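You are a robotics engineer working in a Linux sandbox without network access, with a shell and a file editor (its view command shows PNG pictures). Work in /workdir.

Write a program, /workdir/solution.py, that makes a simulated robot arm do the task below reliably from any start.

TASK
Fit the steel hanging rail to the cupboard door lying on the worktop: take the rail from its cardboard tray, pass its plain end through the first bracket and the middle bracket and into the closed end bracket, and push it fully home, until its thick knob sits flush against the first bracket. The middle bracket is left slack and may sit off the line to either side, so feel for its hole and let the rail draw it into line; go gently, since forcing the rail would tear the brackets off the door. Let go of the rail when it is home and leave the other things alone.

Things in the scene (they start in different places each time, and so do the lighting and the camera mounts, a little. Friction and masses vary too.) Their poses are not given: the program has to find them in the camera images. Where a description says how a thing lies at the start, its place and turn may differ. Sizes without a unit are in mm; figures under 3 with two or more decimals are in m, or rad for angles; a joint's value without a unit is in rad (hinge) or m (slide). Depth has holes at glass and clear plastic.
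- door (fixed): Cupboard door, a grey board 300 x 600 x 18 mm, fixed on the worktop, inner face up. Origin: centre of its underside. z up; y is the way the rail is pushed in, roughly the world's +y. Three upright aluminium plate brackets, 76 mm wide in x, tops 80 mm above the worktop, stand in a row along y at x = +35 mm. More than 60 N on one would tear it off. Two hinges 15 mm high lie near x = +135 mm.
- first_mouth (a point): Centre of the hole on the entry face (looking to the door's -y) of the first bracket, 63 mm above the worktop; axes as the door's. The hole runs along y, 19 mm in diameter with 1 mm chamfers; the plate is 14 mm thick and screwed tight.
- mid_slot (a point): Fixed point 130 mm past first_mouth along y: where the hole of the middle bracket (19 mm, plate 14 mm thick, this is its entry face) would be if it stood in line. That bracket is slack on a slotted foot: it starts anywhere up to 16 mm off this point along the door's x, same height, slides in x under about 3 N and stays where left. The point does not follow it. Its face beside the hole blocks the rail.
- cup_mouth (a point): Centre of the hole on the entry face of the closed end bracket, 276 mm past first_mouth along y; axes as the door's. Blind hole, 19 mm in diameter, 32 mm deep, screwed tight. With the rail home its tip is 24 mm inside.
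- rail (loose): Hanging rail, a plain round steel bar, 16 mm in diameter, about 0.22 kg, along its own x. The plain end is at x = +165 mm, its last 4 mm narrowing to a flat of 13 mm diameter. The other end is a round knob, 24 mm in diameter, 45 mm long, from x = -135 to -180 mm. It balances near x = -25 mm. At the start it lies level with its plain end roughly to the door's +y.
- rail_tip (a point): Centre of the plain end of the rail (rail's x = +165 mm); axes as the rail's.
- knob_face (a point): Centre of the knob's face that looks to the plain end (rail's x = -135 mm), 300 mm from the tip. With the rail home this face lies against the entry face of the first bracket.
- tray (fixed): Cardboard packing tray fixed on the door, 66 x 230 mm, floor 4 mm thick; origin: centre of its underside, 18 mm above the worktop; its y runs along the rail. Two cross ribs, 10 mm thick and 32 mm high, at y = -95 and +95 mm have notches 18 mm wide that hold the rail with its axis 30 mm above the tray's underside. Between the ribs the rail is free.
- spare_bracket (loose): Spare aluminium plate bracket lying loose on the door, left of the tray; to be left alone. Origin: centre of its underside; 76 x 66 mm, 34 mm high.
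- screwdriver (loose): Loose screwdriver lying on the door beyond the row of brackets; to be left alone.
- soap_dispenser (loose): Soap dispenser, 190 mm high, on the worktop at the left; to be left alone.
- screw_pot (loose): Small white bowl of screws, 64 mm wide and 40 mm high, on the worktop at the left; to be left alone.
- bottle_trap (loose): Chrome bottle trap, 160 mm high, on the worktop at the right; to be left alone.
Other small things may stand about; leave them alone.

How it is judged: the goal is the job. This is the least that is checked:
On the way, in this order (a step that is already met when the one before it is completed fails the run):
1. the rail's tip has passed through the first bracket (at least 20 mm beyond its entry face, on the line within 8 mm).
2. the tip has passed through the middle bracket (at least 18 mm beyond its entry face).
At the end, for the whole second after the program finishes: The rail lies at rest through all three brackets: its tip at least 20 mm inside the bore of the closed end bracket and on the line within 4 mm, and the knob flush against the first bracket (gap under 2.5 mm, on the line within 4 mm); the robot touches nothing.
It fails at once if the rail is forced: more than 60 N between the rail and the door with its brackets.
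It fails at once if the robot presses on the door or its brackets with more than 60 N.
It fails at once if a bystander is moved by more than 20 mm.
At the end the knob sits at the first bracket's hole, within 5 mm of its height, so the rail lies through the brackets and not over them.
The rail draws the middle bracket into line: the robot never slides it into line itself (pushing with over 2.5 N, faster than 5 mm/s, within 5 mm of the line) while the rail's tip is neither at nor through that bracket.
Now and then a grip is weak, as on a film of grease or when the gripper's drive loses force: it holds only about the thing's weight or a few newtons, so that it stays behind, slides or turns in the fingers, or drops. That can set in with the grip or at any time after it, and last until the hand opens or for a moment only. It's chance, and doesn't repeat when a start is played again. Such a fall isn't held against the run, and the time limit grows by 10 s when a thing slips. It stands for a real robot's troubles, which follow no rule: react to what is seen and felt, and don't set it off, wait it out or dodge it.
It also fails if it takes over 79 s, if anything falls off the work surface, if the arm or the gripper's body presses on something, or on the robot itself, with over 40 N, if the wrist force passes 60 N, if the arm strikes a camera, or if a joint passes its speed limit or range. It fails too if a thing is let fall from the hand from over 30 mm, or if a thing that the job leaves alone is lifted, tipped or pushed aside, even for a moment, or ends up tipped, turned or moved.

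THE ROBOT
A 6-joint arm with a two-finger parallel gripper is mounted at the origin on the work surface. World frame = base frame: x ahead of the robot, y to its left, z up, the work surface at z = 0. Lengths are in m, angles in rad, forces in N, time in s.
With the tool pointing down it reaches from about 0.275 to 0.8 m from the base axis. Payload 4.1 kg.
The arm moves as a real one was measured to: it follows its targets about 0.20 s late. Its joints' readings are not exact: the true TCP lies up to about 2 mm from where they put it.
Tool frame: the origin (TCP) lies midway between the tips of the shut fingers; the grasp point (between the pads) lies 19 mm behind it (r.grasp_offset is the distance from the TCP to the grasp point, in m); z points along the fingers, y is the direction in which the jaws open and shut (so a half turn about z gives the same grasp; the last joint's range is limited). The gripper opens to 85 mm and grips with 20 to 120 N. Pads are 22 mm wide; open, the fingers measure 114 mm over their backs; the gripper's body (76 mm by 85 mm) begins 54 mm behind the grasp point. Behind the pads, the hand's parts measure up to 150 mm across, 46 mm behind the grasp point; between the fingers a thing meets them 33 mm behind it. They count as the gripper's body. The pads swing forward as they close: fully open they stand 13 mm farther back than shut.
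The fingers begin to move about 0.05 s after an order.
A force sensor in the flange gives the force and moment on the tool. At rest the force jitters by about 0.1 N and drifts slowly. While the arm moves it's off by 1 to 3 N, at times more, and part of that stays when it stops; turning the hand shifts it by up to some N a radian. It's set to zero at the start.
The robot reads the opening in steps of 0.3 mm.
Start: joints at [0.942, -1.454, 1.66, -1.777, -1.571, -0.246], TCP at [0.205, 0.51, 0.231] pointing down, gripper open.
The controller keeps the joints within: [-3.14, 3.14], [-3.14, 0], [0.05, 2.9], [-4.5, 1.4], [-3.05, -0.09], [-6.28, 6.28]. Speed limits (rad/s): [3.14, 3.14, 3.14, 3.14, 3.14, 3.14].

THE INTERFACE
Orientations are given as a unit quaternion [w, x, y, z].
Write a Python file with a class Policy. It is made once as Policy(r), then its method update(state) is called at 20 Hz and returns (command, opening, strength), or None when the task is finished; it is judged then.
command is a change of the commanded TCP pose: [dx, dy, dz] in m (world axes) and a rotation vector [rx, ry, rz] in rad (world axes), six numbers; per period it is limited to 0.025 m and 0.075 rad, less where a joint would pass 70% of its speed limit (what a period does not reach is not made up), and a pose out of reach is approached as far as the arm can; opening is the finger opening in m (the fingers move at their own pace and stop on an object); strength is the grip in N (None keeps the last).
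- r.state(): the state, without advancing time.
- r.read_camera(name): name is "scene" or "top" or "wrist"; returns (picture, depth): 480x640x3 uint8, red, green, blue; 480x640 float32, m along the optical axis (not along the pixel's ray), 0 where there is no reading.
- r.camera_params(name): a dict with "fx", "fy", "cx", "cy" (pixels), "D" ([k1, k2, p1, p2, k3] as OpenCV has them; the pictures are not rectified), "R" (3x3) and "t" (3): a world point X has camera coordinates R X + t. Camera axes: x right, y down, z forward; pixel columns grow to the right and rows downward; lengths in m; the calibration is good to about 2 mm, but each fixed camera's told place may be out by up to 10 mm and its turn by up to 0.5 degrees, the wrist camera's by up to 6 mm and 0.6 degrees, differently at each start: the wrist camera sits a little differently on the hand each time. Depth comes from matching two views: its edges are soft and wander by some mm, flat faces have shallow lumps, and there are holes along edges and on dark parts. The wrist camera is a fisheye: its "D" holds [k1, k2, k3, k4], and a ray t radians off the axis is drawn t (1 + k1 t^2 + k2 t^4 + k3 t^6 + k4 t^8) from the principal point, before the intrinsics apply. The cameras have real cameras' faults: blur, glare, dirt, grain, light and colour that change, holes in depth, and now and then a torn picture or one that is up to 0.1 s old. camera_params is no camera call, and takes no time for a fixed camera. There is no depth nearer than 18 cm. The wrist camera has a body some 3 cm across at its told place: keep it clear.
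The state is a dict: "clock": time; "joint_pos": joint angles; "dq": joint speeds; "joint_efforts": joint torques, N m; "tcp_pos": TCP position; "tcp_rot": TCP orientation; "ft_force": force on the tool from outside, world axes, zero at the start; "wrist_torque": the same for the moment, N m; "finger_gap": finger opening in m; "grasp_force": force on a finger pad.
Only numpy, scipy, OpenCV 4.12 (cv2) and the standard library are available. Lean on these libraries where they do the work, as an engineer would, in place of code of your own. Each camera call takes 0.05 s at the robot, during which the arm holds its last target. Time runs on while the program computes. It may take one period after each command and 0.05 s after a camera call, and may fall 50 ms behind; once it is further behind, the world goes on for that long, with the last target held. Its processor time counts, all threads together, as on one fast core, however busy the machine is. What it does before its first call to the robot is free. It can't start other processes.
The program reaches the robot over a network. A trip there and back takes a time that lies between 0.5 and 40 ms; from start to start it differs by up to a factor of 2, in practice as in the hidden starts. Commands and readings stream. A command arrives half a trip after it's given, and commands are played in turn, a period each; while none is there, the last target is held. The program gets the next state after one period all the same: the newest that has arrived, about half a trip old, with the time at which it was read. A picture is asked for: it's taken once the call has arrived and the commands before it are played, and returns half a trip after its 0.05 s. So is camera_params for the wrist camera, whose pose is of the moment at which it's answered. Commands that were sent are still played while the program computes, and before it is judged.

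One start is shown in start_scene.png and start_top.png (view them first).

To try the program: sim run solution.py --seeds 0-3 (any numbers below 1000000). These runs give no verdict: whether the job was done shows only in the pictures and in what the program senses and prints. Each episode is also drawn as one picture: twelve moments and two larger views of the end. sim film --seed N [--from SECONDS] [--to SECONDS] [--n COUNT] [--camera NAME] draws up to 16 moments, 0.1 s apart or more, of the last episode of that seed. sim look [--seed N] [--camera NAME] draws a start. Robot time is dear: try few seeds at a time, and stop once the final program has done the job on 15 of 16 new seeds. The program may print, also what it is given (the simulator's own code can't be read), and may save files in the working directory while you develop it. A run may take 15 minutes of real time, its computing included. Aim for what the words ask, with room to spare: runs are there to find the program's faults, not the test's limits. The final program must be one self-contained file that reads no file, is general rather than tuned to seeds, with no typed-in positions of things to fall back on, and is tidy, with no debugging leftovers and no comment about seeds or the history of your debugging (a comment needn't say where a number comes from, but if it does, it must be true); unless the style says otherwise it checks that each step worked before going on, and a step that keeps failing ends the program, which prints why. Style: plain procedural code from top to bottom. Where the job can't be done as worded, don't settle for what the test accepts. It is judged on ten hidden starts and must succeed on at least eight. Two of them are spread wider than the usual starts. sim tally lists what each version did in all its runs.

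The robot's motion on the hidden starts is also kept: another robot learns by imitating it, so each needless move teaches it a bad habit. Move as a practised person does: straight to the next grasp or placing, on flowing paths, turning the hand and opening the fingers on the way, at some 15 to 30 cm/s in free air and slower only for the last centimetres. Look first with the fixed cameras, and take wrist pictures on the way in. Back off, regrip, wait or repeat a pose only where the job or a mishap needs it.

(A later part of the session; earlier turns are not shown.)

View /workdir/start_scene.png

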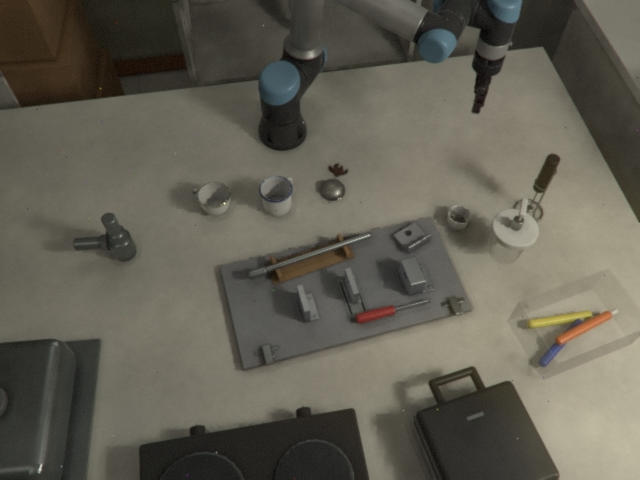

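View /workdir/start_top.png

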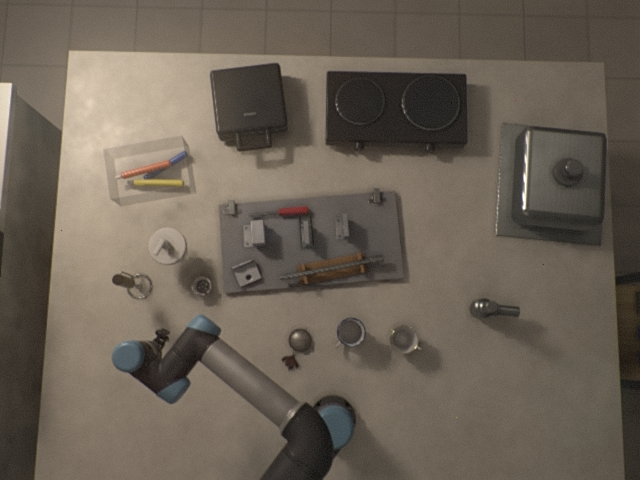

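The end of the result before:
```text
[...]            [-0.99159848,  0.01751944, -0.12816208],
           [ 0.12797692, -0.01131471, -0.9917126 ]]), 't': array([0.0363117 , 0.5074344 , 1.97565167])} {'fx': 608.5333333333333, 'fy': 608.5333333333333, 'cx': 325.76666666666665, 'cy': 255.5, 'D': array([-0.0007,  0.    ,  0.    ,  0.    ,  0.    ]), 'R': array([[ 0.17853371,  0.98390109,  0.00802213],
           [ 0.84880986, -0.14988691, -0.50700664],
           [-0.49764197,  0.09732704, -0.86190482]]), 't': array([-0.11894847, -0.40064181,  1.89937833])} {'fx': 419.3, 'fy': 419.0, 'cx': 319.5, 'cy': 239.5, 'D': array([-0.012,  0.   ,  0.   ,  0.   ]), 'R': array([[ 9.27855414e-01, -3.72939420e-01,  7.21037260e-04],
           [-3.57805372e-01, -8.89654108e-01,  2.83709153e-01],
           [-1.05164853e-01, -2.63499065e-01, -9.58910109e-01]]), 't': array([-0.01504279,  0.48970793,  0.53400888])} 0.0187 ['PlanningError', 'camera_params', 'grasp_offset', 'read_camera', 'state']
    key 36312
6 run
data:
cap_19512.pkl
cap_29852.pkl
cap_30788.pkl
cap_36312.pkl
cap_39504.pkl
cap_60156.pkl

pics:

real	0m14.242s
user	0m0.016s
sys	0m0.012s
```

```bash
cd /workdir/data; i=0; for k in 29852 60156 19512 30788 39504 36312; do mv cap_$k.pkl cap$i.pkl; i=$((i+1)); done; cd ..; cat > ortho.py <<'E'
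import numpy as np, cv2, pickle
def cloud(dep,p):
    v,u=np.mgrid[:480,:640]
    X=np.stack([(u-p['cx'])/p['fx']*dep,(v-p['cy'])/p['fy']*dep,dep],-1)
    return (X-p['t'])@p['R']
rows=[]
for i in range(6):
    d=pickle.load(open(f'data/cap{i}.pkl','rb'))
    row=[]
    for n in ['top','scene']:
        im,dep=d[n][0];p=d[n+'_p']
        W=cloud(dep,p)
        c=p['R']@np.array([.55,0,.02])+p['t'];u=int(c[0]/c[2]*p['fx']+p['cx']);v=int(c[1]/c[2]*p['fy']+p['cy'])
        sl=np.s_[v-80:v+80,u-150:u+150]
        h=cv2.applyColorMap(np.clip((W[...,2]+.01)/.1*255,0,255).astype(np.uint8),cv2.COLORMAP_TURBO);h[dep==0]=0
        row.append(np.hstack([cv2.resize(im[sl][...,::-1],None,fx=3,fy=3,interpolation=cv2.INTER_CUBIC),cv2.resize(h[sl],None,fx=3,fy=3,interpolation=cv2.INTER_NEAREST)]))
    rows.append(row)
cv2.imwrite('pics/a.png',np.vstack([r[0] for r in rows[:3]]))
cv2.imwrite('pics/b.png',np.vstack([r[1] for r in rows[:3]]))
cv2.imwrite('pics/c.png',np.vstack([r[0] for r in rows[3:]]))
cv2.imwrite('pics/w.png',d['wrist'][0][0][...,::-1])
E
python3 ortho.py
```

View /workdir/pics/a.png

View /workdir/pics/b.png

View /workdir/pics/c.png

View /workdir/pics/w.png

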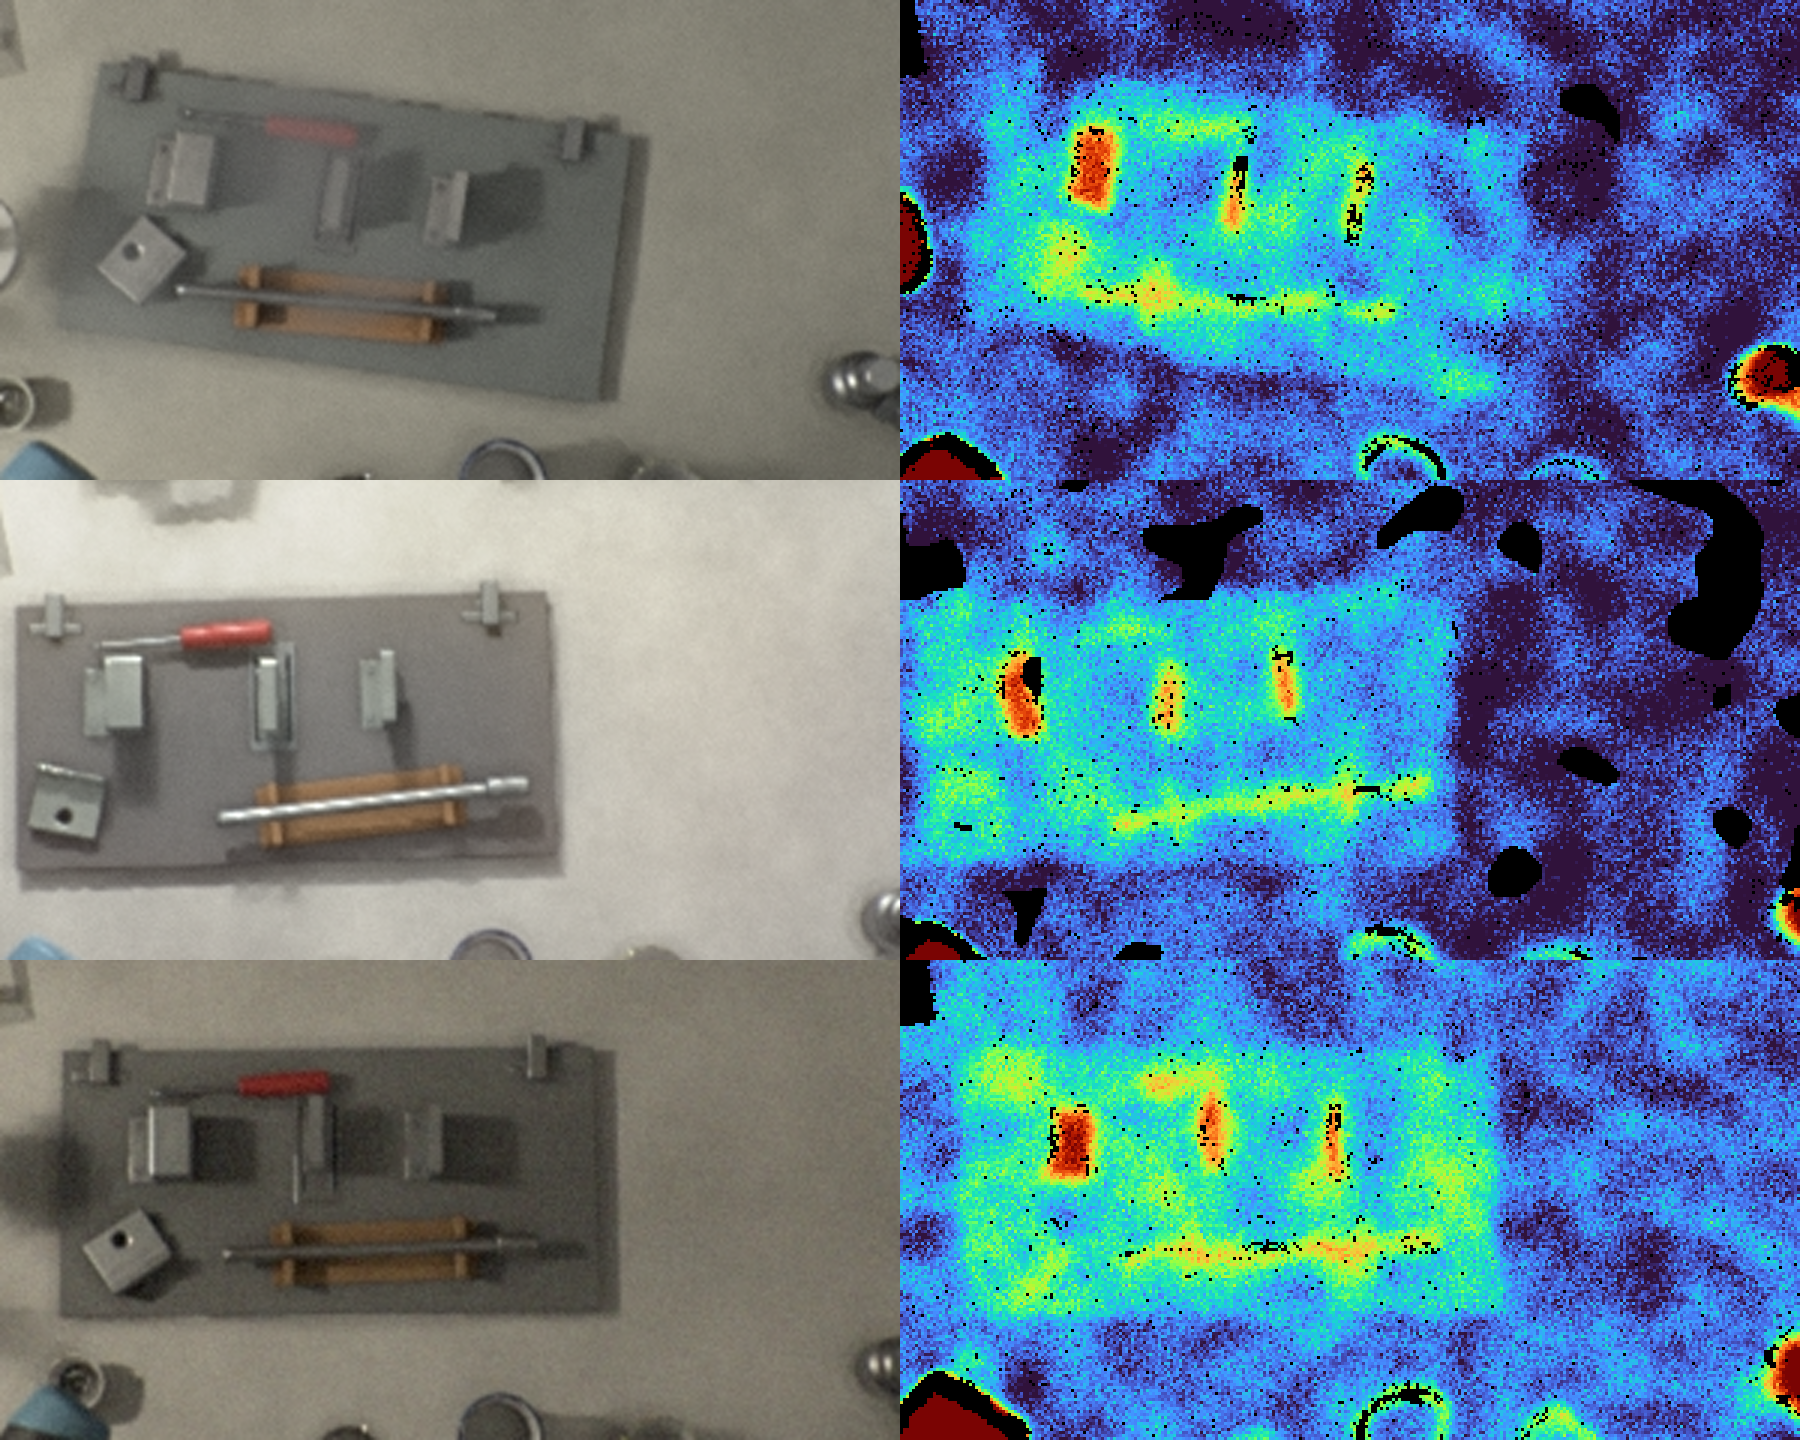

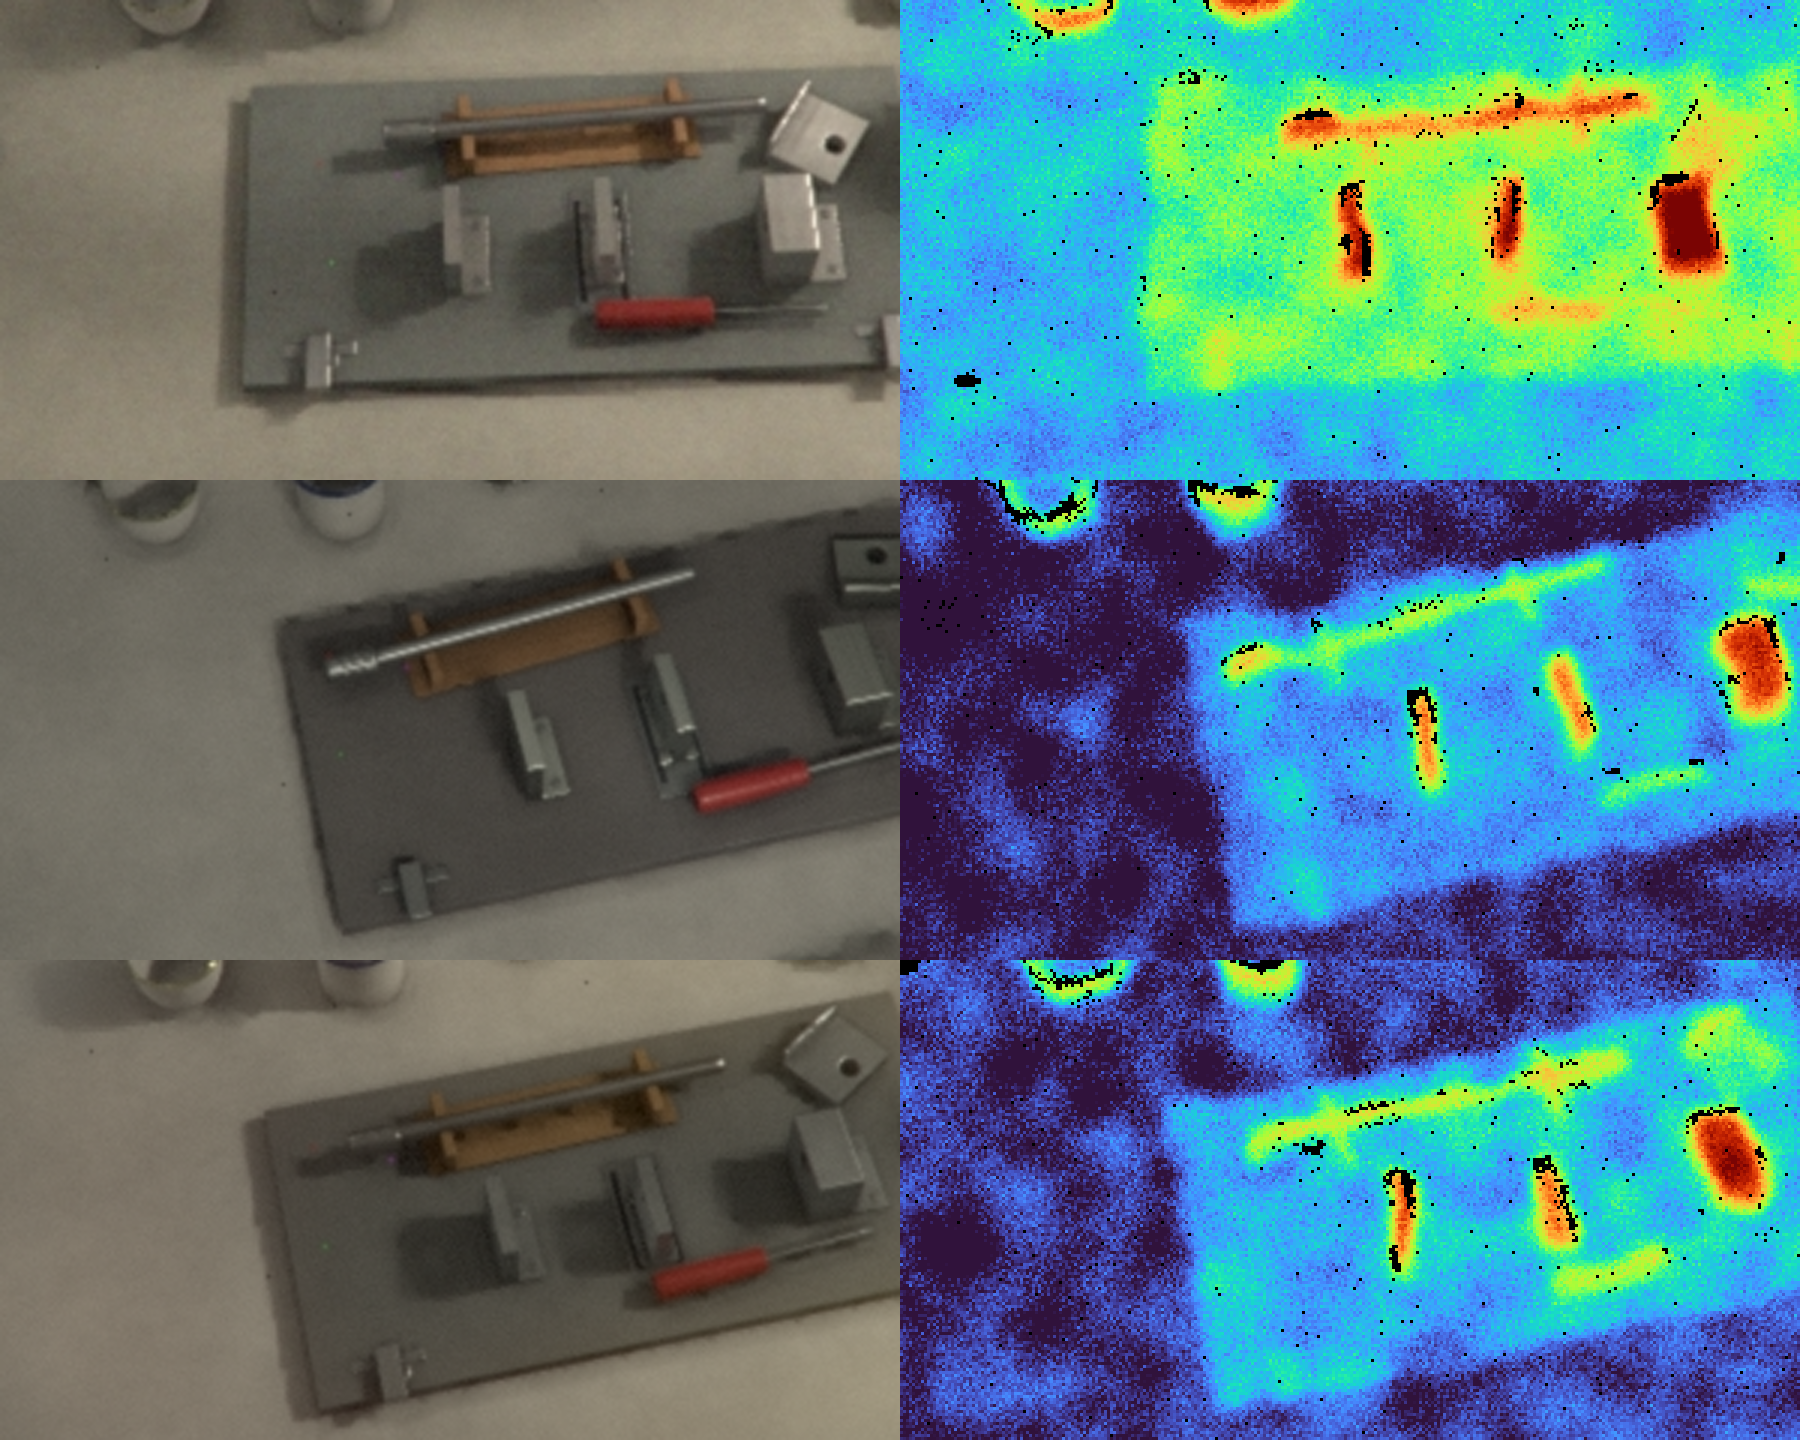

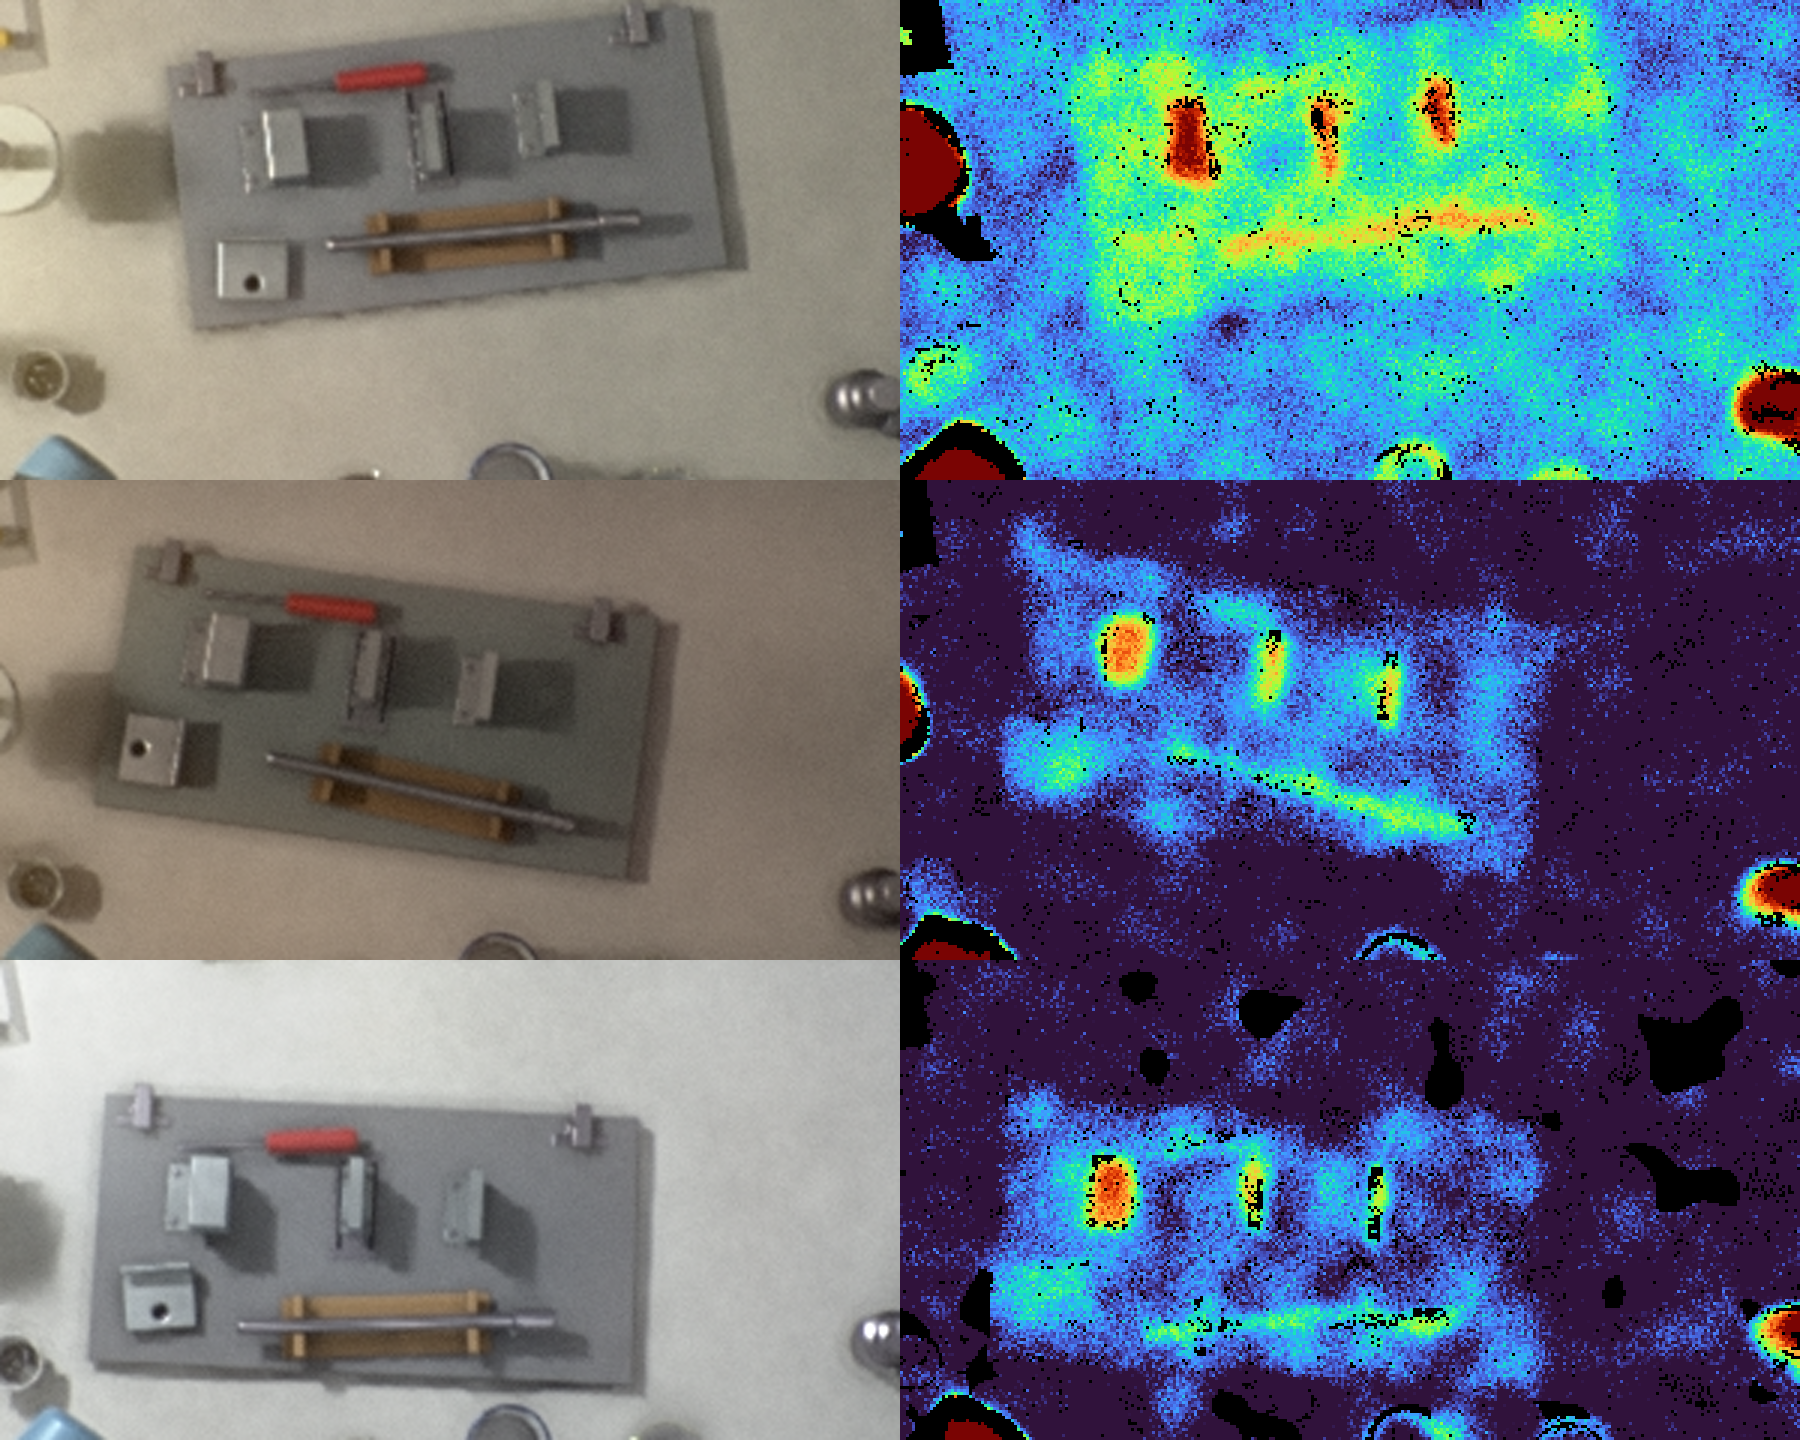

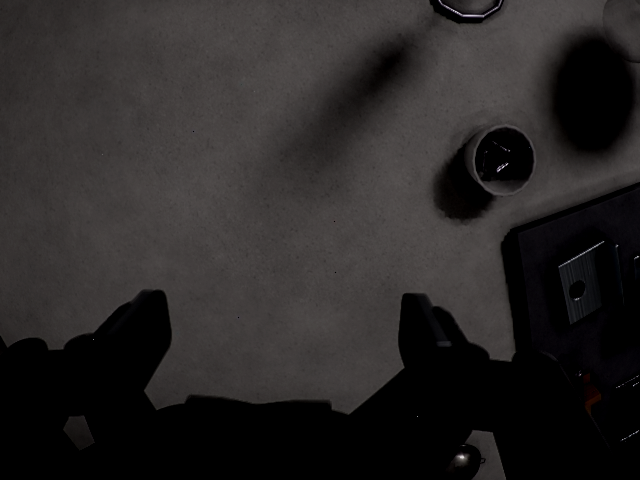

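```bash
cd /workdir; cat > t.py <<'E'
import numpy as np, cv2, pickle
from scipy.spatial.transform import Rotation as Ro
ims=[]
for i in range(6):
    d=pickle.load(open(f'data/cap{i}.pkl','rb'))
    st=d['state'];p=d['wrist_p']
    Rt=Ro.from_quat(np.roll(st['tcp_rot'],-1)).as_matrix()
    C=-p['R'].T@p['t']
    if i==0: print(Rt, Rt.T@(C-st['tcp_pos']), Rt.T@p['R'].T)
    print([w[0].mean() for w in d['wrist']])
    im=d['wrist'][2][0][...,::-1]
    ims.append((255*(im/255)**.5).astype(np.uint8))
    for n in ['top','scene']:
        a=[x[1] for x in d[n]]; m=(a[0]>0)&(a[1]>0)
        df=(a[0]-a[1])*m
        print(n,df[m].std(),cv2.blur(df,(9,9))[200:300,200:400].std())
cv2.imwrite('pics/w.png',np.vstack([np.hstack(ims[:3]),np.hstack(ims[3:])]))
E
python3 t.py
```

View /workdir/pics/w.png

```text
[[ 3.73482471e-01  9.27637237e-01 -8.98722457e-06]
 [ 9.27637237e-01 -3.73482471e-01 -1.85984091e-05]
 [-2.06091477e-05 -1.39070439e-06 -1.00000000e+00]] [ 0.07113263  0.01439359 -0.14183739] [[ 5.85350144e-04 -9.58916095e-01 -2.83689231e-01]
 [ 9.99999568e-01  3.56338896e-04  8.58865130e-04]
 [-7.22490089e-04 -2.83689612e-01  9.58915889e-01]]
[np.float64(163.34443250868057), np.float64(163.35150065104168), np.float64(163.357822265625)]
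top 0.011803455 0.004462361
scene 0.008830612 0.003522588
[np.float64(37.832769097222226), np.float64(37.82559244791667), np.float64(37.83267578125)]
top 0.011601981 0.004569123
scene 0.009063204 0.003963993
[np.float64(104.32259548611111), np.float64(104.32007161458333), np.float64(104.32274522569445)]
top 0.011973062 0.0044284863
scene 0.009052953 0.004096002
[np.float64(71.85484700520833), np.float64(71.85576388888889), np.float64(71.85455729166667)]
top 0.011424997 0.005052775
scene 0.008796612 0.0038982402
[np.float64(112.84267469618055), np.float64(112.83628363715277), np.float64(112.83987196180556)]
top 0.011913305 0.0047857184
scene 0.00929543 0.003783679
[np.float64(39.38124891493055), np.float64(39.39048177083333), np.float64(39.384595269097225)]
top 0.012502903 0.004736583
scene 0.009286705 0.0036011885
```

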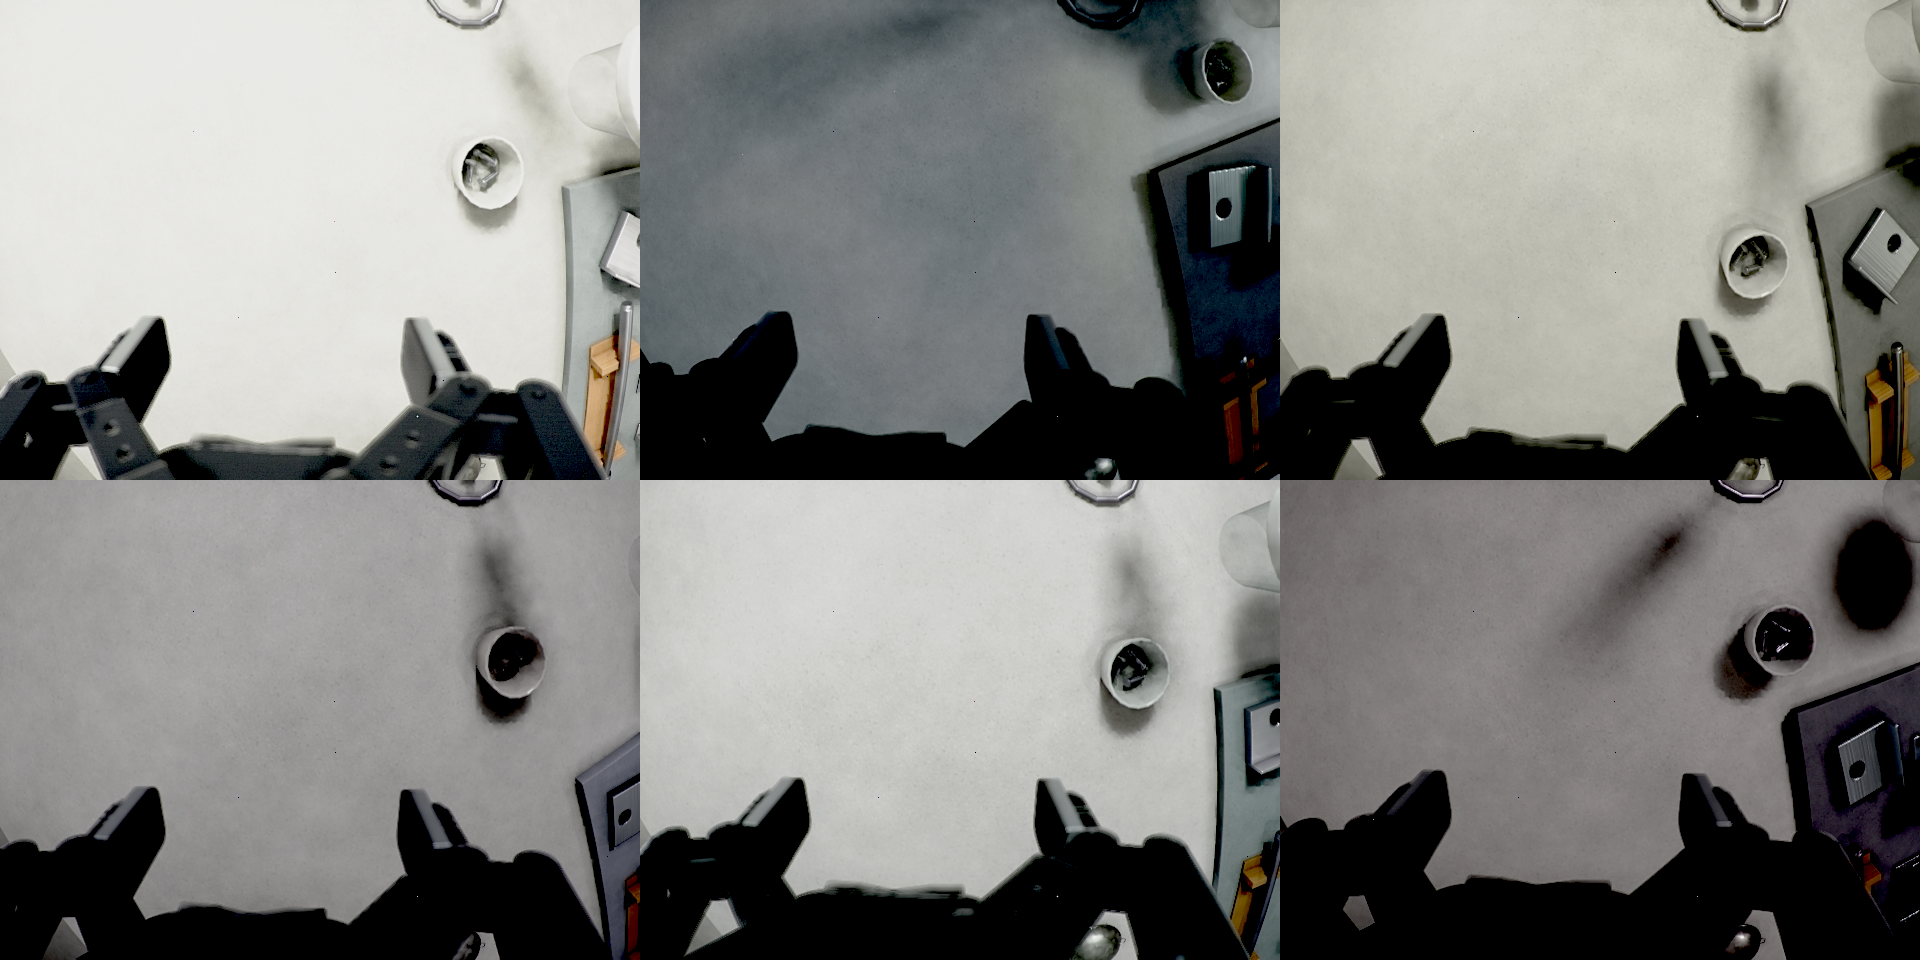

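```bash
cd /workdir; cat > coarse.py <<'E'
import numpy as np, cv2
CELL=0.005; X0,Y0=0.15,-0.80; NX,NY=170,300
def rays(p,step=1):
    v,u=np.mgrid[0:480:step,0:640:step].astype(np.float32)
    return np.stack([(u-p['cx'])/p['fx'],(v-p['cy'])/p['fy'],np.ones_like(u)],-1)
def height_map(deps,p):
    D=np.stack(deps); n=(D>0).sum(0); dep=D.sum(0)/np.maximum(n,1)
    C=-p['R'].T@p['t']; ray=(rays(p)@p['R'].astype(np.float32))[n>0]; dep=dep[n>0]
    W=C+ray*dep[:,None]
    k=(W[:,0]>X0)&(W[:,0]<X0+NX*CELL)&(W[:,1]>Y0)&(W[:,1]<Y0+NY*CELL)
    W=W[k];ray=ray[k]
    S=W[::7];A=np.c_[S[:,:2],np.ones(len(S))]
    c=np.array([0,0,np.percentile(S[:,2],35)])
    for tol in (.02,.012,.008,.008):
        m=abs(S[:,2]-A@c)<tol; c=np.linalg.lstsq(A[m],S[m,2],rcond=None)[0]
    W=W-ray*((W[:,:2]@c[:2]+c[2])/ray[:,2])[:,None]
    i=np.clip(((W[:,0]-X0)/CELL).astype(int),0,NX-1)*NY+np.clip(((W[:,1]-Y0)/CELL).astype(int),0,NY-1)
    s=np.bincount(i,np.clip(W[:,2],-.01,.1),NX*NY).reshape(NX,NY); n=np.bincount(i,None,NX*NY).reshape(NX,NY).astype(float)
    return (cv2.GaussianBlur(s,(0,0),.6)/(cv2.GaussianBlur(n,(0,0),.6)+1e-6)).astype(np.float32)
def match(H,model,half,yaws):
    g=np.mgrid[-half[0]:half[0]+1,-half[1]:half[1]+1]*CELL
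    best=(-9,)
    for a in yaws:
        T=model(np.cos(a)*g[0]+np.sin(a)*g[1],-np.sin(a)*g[0]+np.cos(a)*g[1]).astype(np.float32)
        S=cv2.filter2D(H,-1,T,borderType=cv2.BORDER_CONSTANT)
        _,s,_,(j,i)=cv2.minMaxLoc(S)
        if s>best[0]: best=(s,X0+(i+.5)*CELL,Y0+(j+.5)*CELL,a)
    return best
def box(x,y,x0,x1,y0,y1):
    f=lambda v,a,b:np.clip((v-a)/CELL+.5,0,1)*np.clip((b-v)/CELL+.5,0,1)
    return f(x,x0,x1)*f(y,y0,y1)
def row(x,y):
    y=y+.15
    b=box(x,y,-.038,.038,0,.014)+box(x,y,-.038,.038,.13,.144)+.5*box(x,y,-.038,.038,.276,.316)
    o=box(x,y,-.065,.065,-.06,.37)
    return b/b.sum()-o/o.sum()
def rail(x,y):
    b=box(x,y,-.008,.008,-.1725,.1725); o=box(x,y,-.03,.03,-.2,.2)-b
    return b/b.sum()-o/o.sum()
def coarse(deps,p):
    H=height_map(deps,p)
    Hc=np.where(H>.097,0,H)
    d=match(Hc,row,(35,50),np.arange(-.5,.51,.025))
    r=match(np.minimum(Hc,.06),rail,(30,45),np.arange(-.6,.61,.025))
    return H,d,r
if __name__=='__main__':
    import pickle,time
    out=[]
    for i in range(6):
        d=pickle.load(open(f'data/cap{i}.pkl','rb'));o=[]
        for n in ['top','scene']:
            t=time.time();H,a,b=coarse([x[1] for x in d[n][:2]],d[n+'_p'])
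            print(i,n,np.round(a,3),np.round(b,3),round(time.time()-t,2))
            im=cv2.applyColorMap(np.clip(H/.1*255,0,255).astype(np.uint8),cv2.COLORMAP_TURBO)
            im=cv2.resize(im,None,fx=2,fy=2)
            for q in(a,b):cv2.circle(im,(int((q[2]-Y0)/CELL*2),int((q[1]-X0)/CELL*2)),4,(255,255,255))
            o.append(im)
        out.append(np.vstack(o))
    cv2.imwrite('pics/a.png',np.vstack([np.hstack(out[:3]),np.hstack(out[3:])]))
E
python3 coarse.py
```

View /workdir/pics/a.png

```text
0 top [ 0.031  0.958  0.242 -0.075] [ 0.03   0.992 -0.123  0.   ] 0.24
0 scene [0.035 0.962 0.052 0.   ] [ 0.029  0.992 -0.123  0.   ] 0.22
1 top [0.032 0.582 0.218 0.025] [ 0.03   0.992 -0.108  0.   ] 0.21
1 scene [0.038 0.588 0.198 0.   ] [ 0.029  0.992 -0.123  0.   ] 0.22
2 top [0.033 0.612 0.167 0.025] [ 0.029  0.992 -0.283  0.   ] 0.21
2 scene [0.036 0.592 0.178 0.   ] [ 0.029  0.992 -0.263  0.   ] 0.21
3 top [0.033 0.672 0.047 0.15 ] [ 0.03   0.992 -0.143  0.   ] 0.21
3 scene [0.034 0.662 0.052 0.125] [ 0.029  0.992 -0.128  0.   ] 0.21
4 top [ 0.036  0.608  0.102 -0.125] [ 0.03   0.992 -0.138  0.   ] 0.2
4 scene [ 0.032  0.592  0.107 -0.125] [ 0.03   0.992 -0.128  0.   ] 0.21
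5 top [ 0.032  0.552  0.122 -0.075] [ 0.03   0.992 -0.133  0.   ] 0.2
5 scene [ 0.037  0.538  0.117 -0.075] [ 0.03   0.992 -0.283  0.   ] 0.21
```

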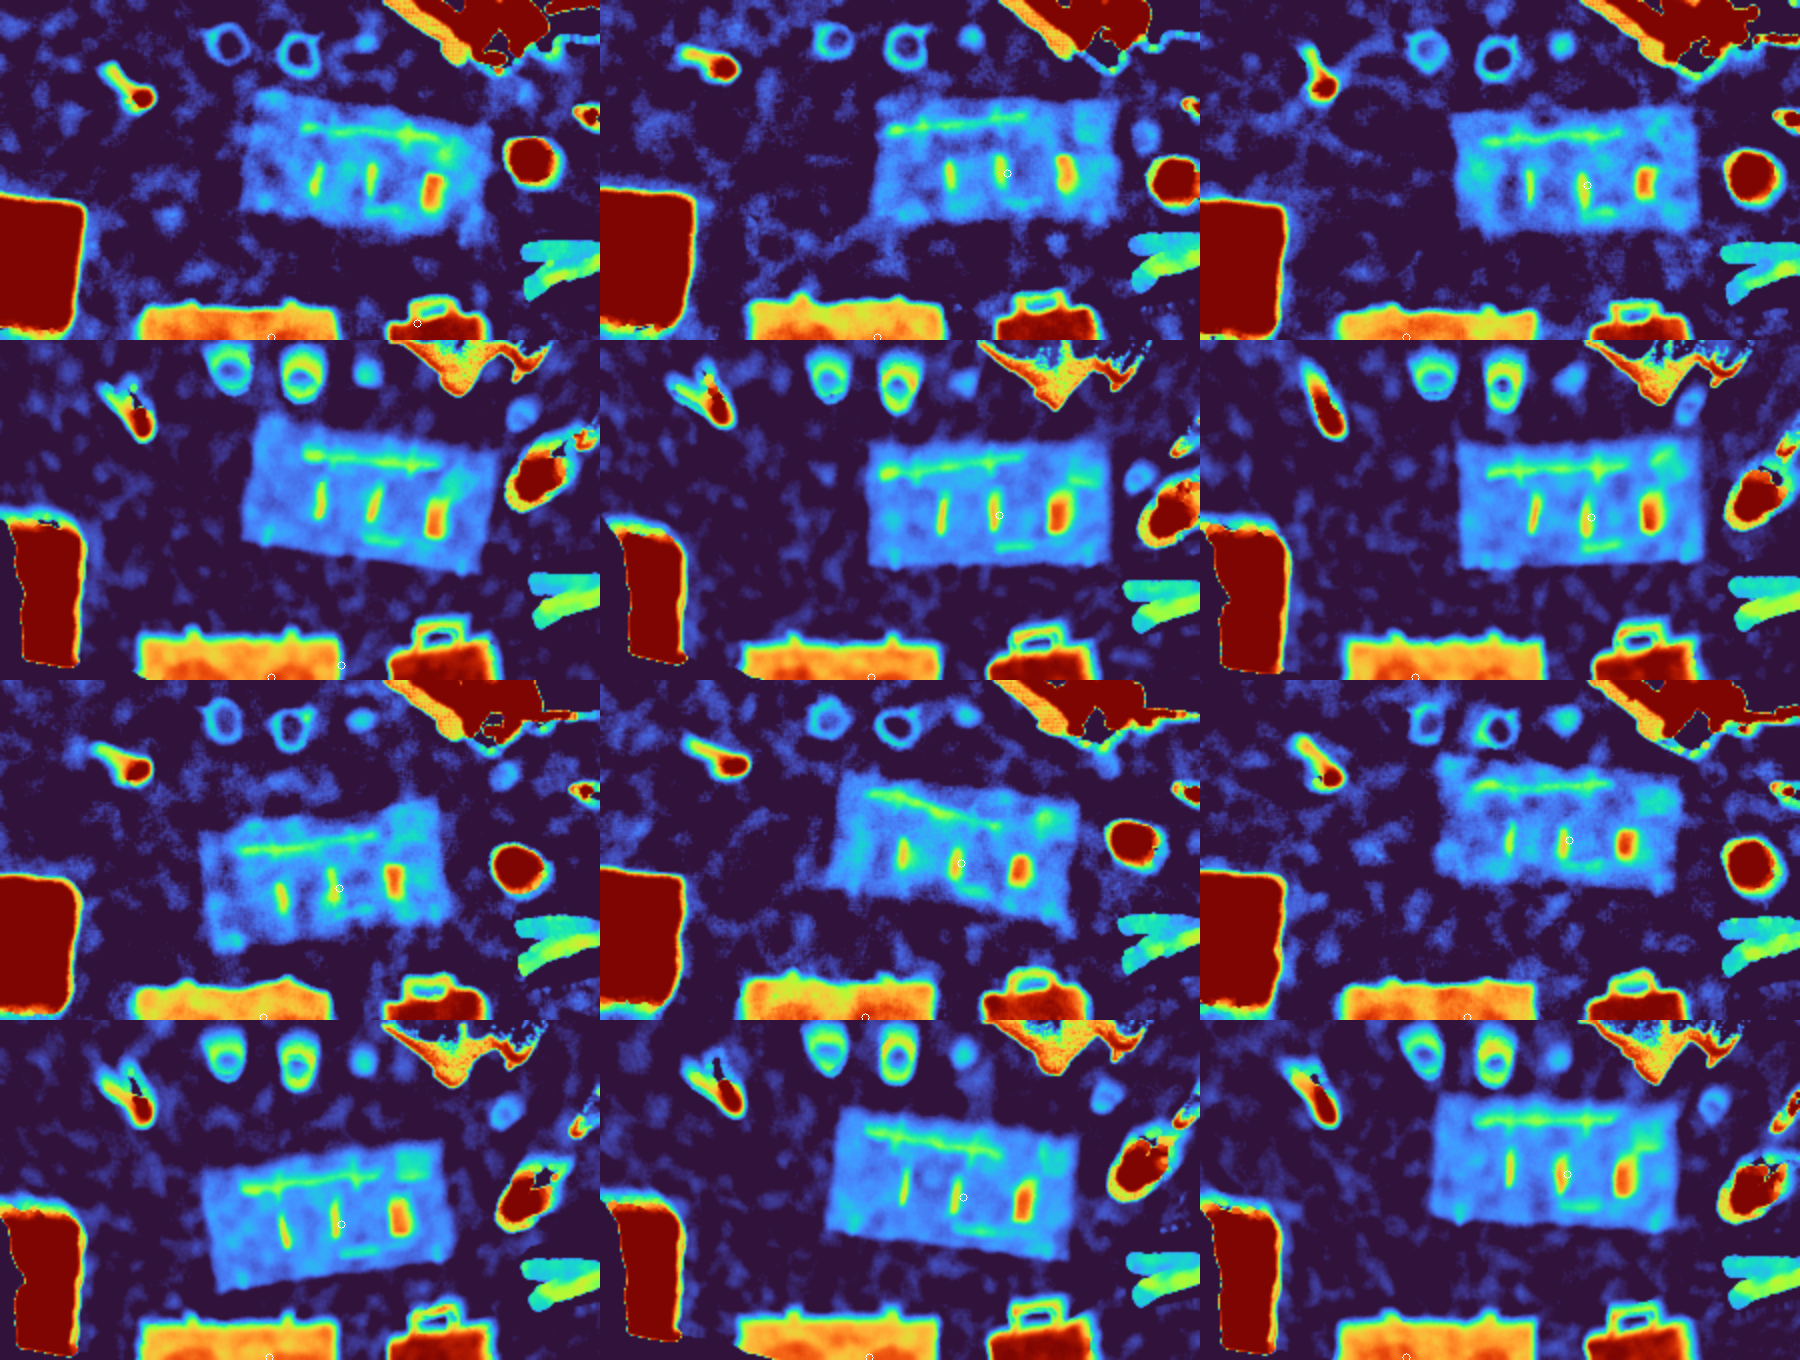

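```bash
cd /workdir; python3 - <<'E'
s=open('coarse.py').read()
a=s.index('def match');b=s.index("if __name__")
s=s[:a]+'''def turned(H,centre,yaw,half):
    """Patch of H about centre, with its axes turned by yaw."""
    c,s=np.cos(yaw),np.sin(yaw)
    i0,j0=(centre[0]-X0)/CELL-.5,(centre[1]-Y0)/CELL-.5
    M=np.array([[c,s,j0-c*half[1]-s*half[0]],[-s,c,i0+s*half[1]-c*half[0]]])
    return cv2.warpAffine(H,M,(2*half[1]+1,2*half[0]+1),flags=cv2.INTER_LINEAR|cv2.WARP_INVERSE_MAP)
def search(H,centre,half,yaws,score):
    best=(-9,)
    for a in yaws:
        S=score(turned(H,centre,a,half))
        _,s,_,(j,i)=cv2.minMaxLoc(S)
        x,y=(i-(S.shape[0]-1)/2)*CELL,(j-(S.shape[1]-1)/2)*CELL
        if s>best[0]: best=(s,centre[0]+np.cos(a)*x-np.sin(a)*y,centre[1]+np.sin(a)*x+np.cos(a)*y,a)
    return best
def box(x,y,x0,x1,y0,y1):
    f=lambda v,a,b:np.clip((v-a)/CELL+.5,0,1)*np.clip((b-v)/CELL+.5,0,1)
    return f(x,x0,x1)*f(y,y0,y1)
x,y=np.mgrid[-36:37,-66:67]*CELL
DOOR=.018*box(x,y,-.15,.15,-.3,.3)
for y0,y1 in((0,.014),(.13,.144),(.276,.316)): DOOR=DOOR+.062*box(x-.035,y+.115,-.038,.038,y0,y1)
DOOR=cv2.GaussianBlur(DOOR+.02*box(x,y,-.125,-.065,-.22,.13),(0,0),1).astype(np.float32)
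def ridge(P):
    r=np.minimum(P-np.roll(P,5,0),P-np.roll(P,-5,0))
    return cv2.blur(np.clip(r,-.01,.025),(69,1))
def coarse(deps,p):
    H=height_map(deps,p)
    d=search(H,(.57,.05),(80,130),np.arange(-.5,.51,.04),lambda P:cv2.matchTemplate(P,DOOR,cv2.TM_CCOEFF_NORMED))
    d=search(H,d[1:3],(40,70),d[3]+np.arange(-.04,.041,.01),lambda P:cv2.matchTemplate(P,DOOR,cv2.TM_CCOEFF_NORMED))
    r=search(H,d[1:3],(40,80),d[3]+np.arange(-.4,.41,.015),ridge)
    return H,d,r
'''+s[b:]
open('coarse.py','w').write(s)
E
python3 coarse.py
cat > exp1_tail.py <<'E'
from scipy.spatial.transform import Rotation as Ro
import pickle
def toolR(yaw): 
    d=np.array([-np.sin(yaw),np.cos(yaw),0]);z=np.array([0,0,-1.])
    return Ro.from_matrix(np.c_[d,np.cross(z,d),z])
class Policy:
    def __init__(s,r):
        s.r=r;s.st=r.state();s.p=s.st['tcp_pos'].copy();s.R=Ro.from_quat(np.roll(s.st['tcp_rot'],-1));s.op=.085;s.f=120;s.log=[];s.pics=[];s.g=s.job();s.tag=''
    def update(s,st):
        s.st=st;s.log.append((s.tag,st,s.p.copy(),s.R.as_quat()));return next(s.g,None)
    def go(s,p,R,T,pic=0):
        p0,R0=s.p.copy(),s.R;rv=(R*R0.inv()).as_rotvec();n=int(T*20)
        for k in range(1,n+1):
            u=k/n;u=u*u*(3-2*u);pn=p0+(p-p0)*u;Rn=Ro.from_rotvec(rv*u)*R0
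            c=np.r_[pn-s.p,(Rn*s.R.inv()).as_rotvec()];s.p,s.R=pn,Rn
            if pic and k%pic==0:s.pic()
            yield c,s.op,s.f
    def wait(s,T): yield from s.go(s.p,s.R,T)
    def pic(s):
        a=s.r.state();im=s.r.read_camera('wrist');b=s.r.state();s.pics.append((s.tag,im,s.r.camera_params('wrist'),a,b,s.r.state()))
    def job(s):
        r=s.r;res=[]
        s.tag='start';s.pic()
        for n in('top','scene'):
            p=r.camera_params(n);H,d,a=coarse([r.read_camera(n)[1] for _ in range(2)],p);res.append((d,a))
        d,a=np.mean(res,0);print(d,a);key='%.0f'%(p['t'][0]*-1e6)
        ex,ey=np.array([np.cos(d[3]),np.sin(d[3]),0]),np.array([-np.sin(d[3]),np.cos(d[3]),0])
        M=np.r_[d[1:3],0]+.035*ex-.115*ey
        ay=np.array([-np.sin(a[3]),np.cos(a[3]),0]);K=np.r_[a[1:3],0]-.15*ay
        Z=np.array([0,0,1.])
        s.tag='fly';yield from s.go(M+.25*ey-.04*ex+.2*Z,toolR(d[3]),2)
        for yy,zz in((.25,.2),(.12,.18),(0,.16),(-.08,.14)):
            s.tag='look';yield from s.go(M+yy*ey-.04*ex+zz*Z,toolR(d[3]),.8,8);yield from s.wait(.5);s.tag='still';s.pic()
        yield from s.go(K+.12*Z,toolR(a[3]),1);yield from s.wait(.5);s.pic()
        yield from s.go(K+.07*Z,toolR(a[3]),.5);yield from s.wait(.5);s.pic()
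        pickle.dump((d,a,s.log,s.pics),open('data/fly_%s.pkl'%key,'wb'));print(key)
E
(sed '/^if __name__/,$d' coarse.py; cat exp1_tail.py) > exp1.py
```

```text
0 top [ 0.805  0.568  0.111 -0.15 ] [ 0.015  0.484  0.122 -0.07 ] 0.08
0 scene [ 0.869  0.544  0.114 -0.14 ] [ 0.017  0.449  0.123 -0.09 ] 0.06
1 top [0.835 0.552 0.185 0.01 ] [0.017 0.462 0.09  0.105] 0.06
1 scene [0.849 0.558 0.165 0.03 ] [0.015 0.465 0.071 0.14 ] 0.07
2 top [0.844 0.578 0.135 0.03 ] [0.016 0.496 0.076 0.05 ] 0.06
2 scene [0.868 0.558 0.145 0.03 ] [0.016 0.471 0.09  0.05 ] 0.06
3 top [0.83  0.642 0.005 0.13 ] [ 0.018  0.916  0.33  -0.21 ] 0.06
3 scene [0.888 0.636 0.014 0.14 ] [ 0.019  0.953 -0.301  0.325] 0.06
4 top [ 0.835  0.569  0.075 -0.14 ] [ 0.016  0.475  0.04  -0.285] 0.06
4 scene [ 0.88   0.559  0.077 -0.12 ] [ 0.016  0.454  0.029 -0.175] 0.06
5 top [ 0.852  0.517  0.088 -0.06 ] [0.016 0.417 0.063 0.005] 0.06
5 scene [ 0.861  0.502  0.084 -0.05 ] [0.016 0.402 0.059 0.   ] 0.06
```

```bash
cd /workdir; sed -i 's/return cv2.blur(np.clip(r,-.01,.025),(69,1))/return cv2.blur(np.clip(r,-.01,.025),(69,1))[8:-8,35:-35]/' coarse.py; python3 coarse.py | grep '^3'; (sed '/^if __name__/,$d' coarse.py; cat exp1_tail.py) > exp1.py; sim run exp1.py --seeds 0-3; ls pics data
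```

```text
3 top [0.83  0.642 0.005 0.13 ] [ 0.015  0.561 -0.027  0.135] 0.06
3 scene [0.888 0.636 0.014 0.14 ] [ 0.015  0.555 -0.026  0.115] 0.06
seed 0: ran (12.31 s)
  peaks (forces smoothed over 0.04 s; joint_speed as a share of its limit): {'wrist_N': 0.96, 'joint_speed': 0.24}
  printed:
    [ 0.83714262  0.55609273  0.11255268 -0.15      ] [ 0.01583824  0.46666572  0.12386009 -0.07      ]
    136928
seed 1: ran (12.49 s, 0.12 s of it while the program computed)
  peaks (forces smoothed over 0.04 s; joint_speed as a share of its limit): {'wrist_N': 0.96, 'joint_speed': 0.25}
  printed:
    [0.83533943 0.55500267 0.17472502 0.02      ] [0.01574356 0.46293575 0.07851371 0.115     ]
    160005
seed 2: ran (12.39 s, 0.05 s of it while the program computed)
  peaks (forces smoothed over 0.04 s; joint_speed as a share of its limit): {'wrist_N': 0.96, 'joint_speed': 0.27}
  printed:
    [0.856758   0.57069962 0.140032   0.03      ] [0.01746049 0.48306116 0.09059011 0.05      ]
    128826
seed 3: ran (12.35 s, 0.12 s of it while the program computed)
  peaks (forces smoothed over 0.04 s; joint_speed as a share of its limit): {'wrist_N': 0.97, 'joint_speed': 0.36}
  printed:
    [0.86864471 0.64381674 0.00990836 0.14      ] [ 0.01522217  0.55783531 -0.02838422  0.1225    ]
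    120345
seed 0 drawn, picture: /workdir/pics/film_10_0.png
seed 1 drawn, picture: /workdir/pics/film_10_1.png
seed 2 drawn, picture: /workdir/pics/film_10_2.png
seed 3 drawn, picture: /workdir/pics/film_10_3.png
4 run
data:
cap0.pkl
cap1.pkl
cap2.pkl
cap3.pkl
cap4.pkl
cap5.pkl
fly_120345.pkl
fly_128826.pkl
fly_136928.pkl
fly_160005.pkl

pics:
a.png
b.png
c.png
film_10_0.png
film_10_1.png
film_10_2.png
film_10_3.png
w.png
```

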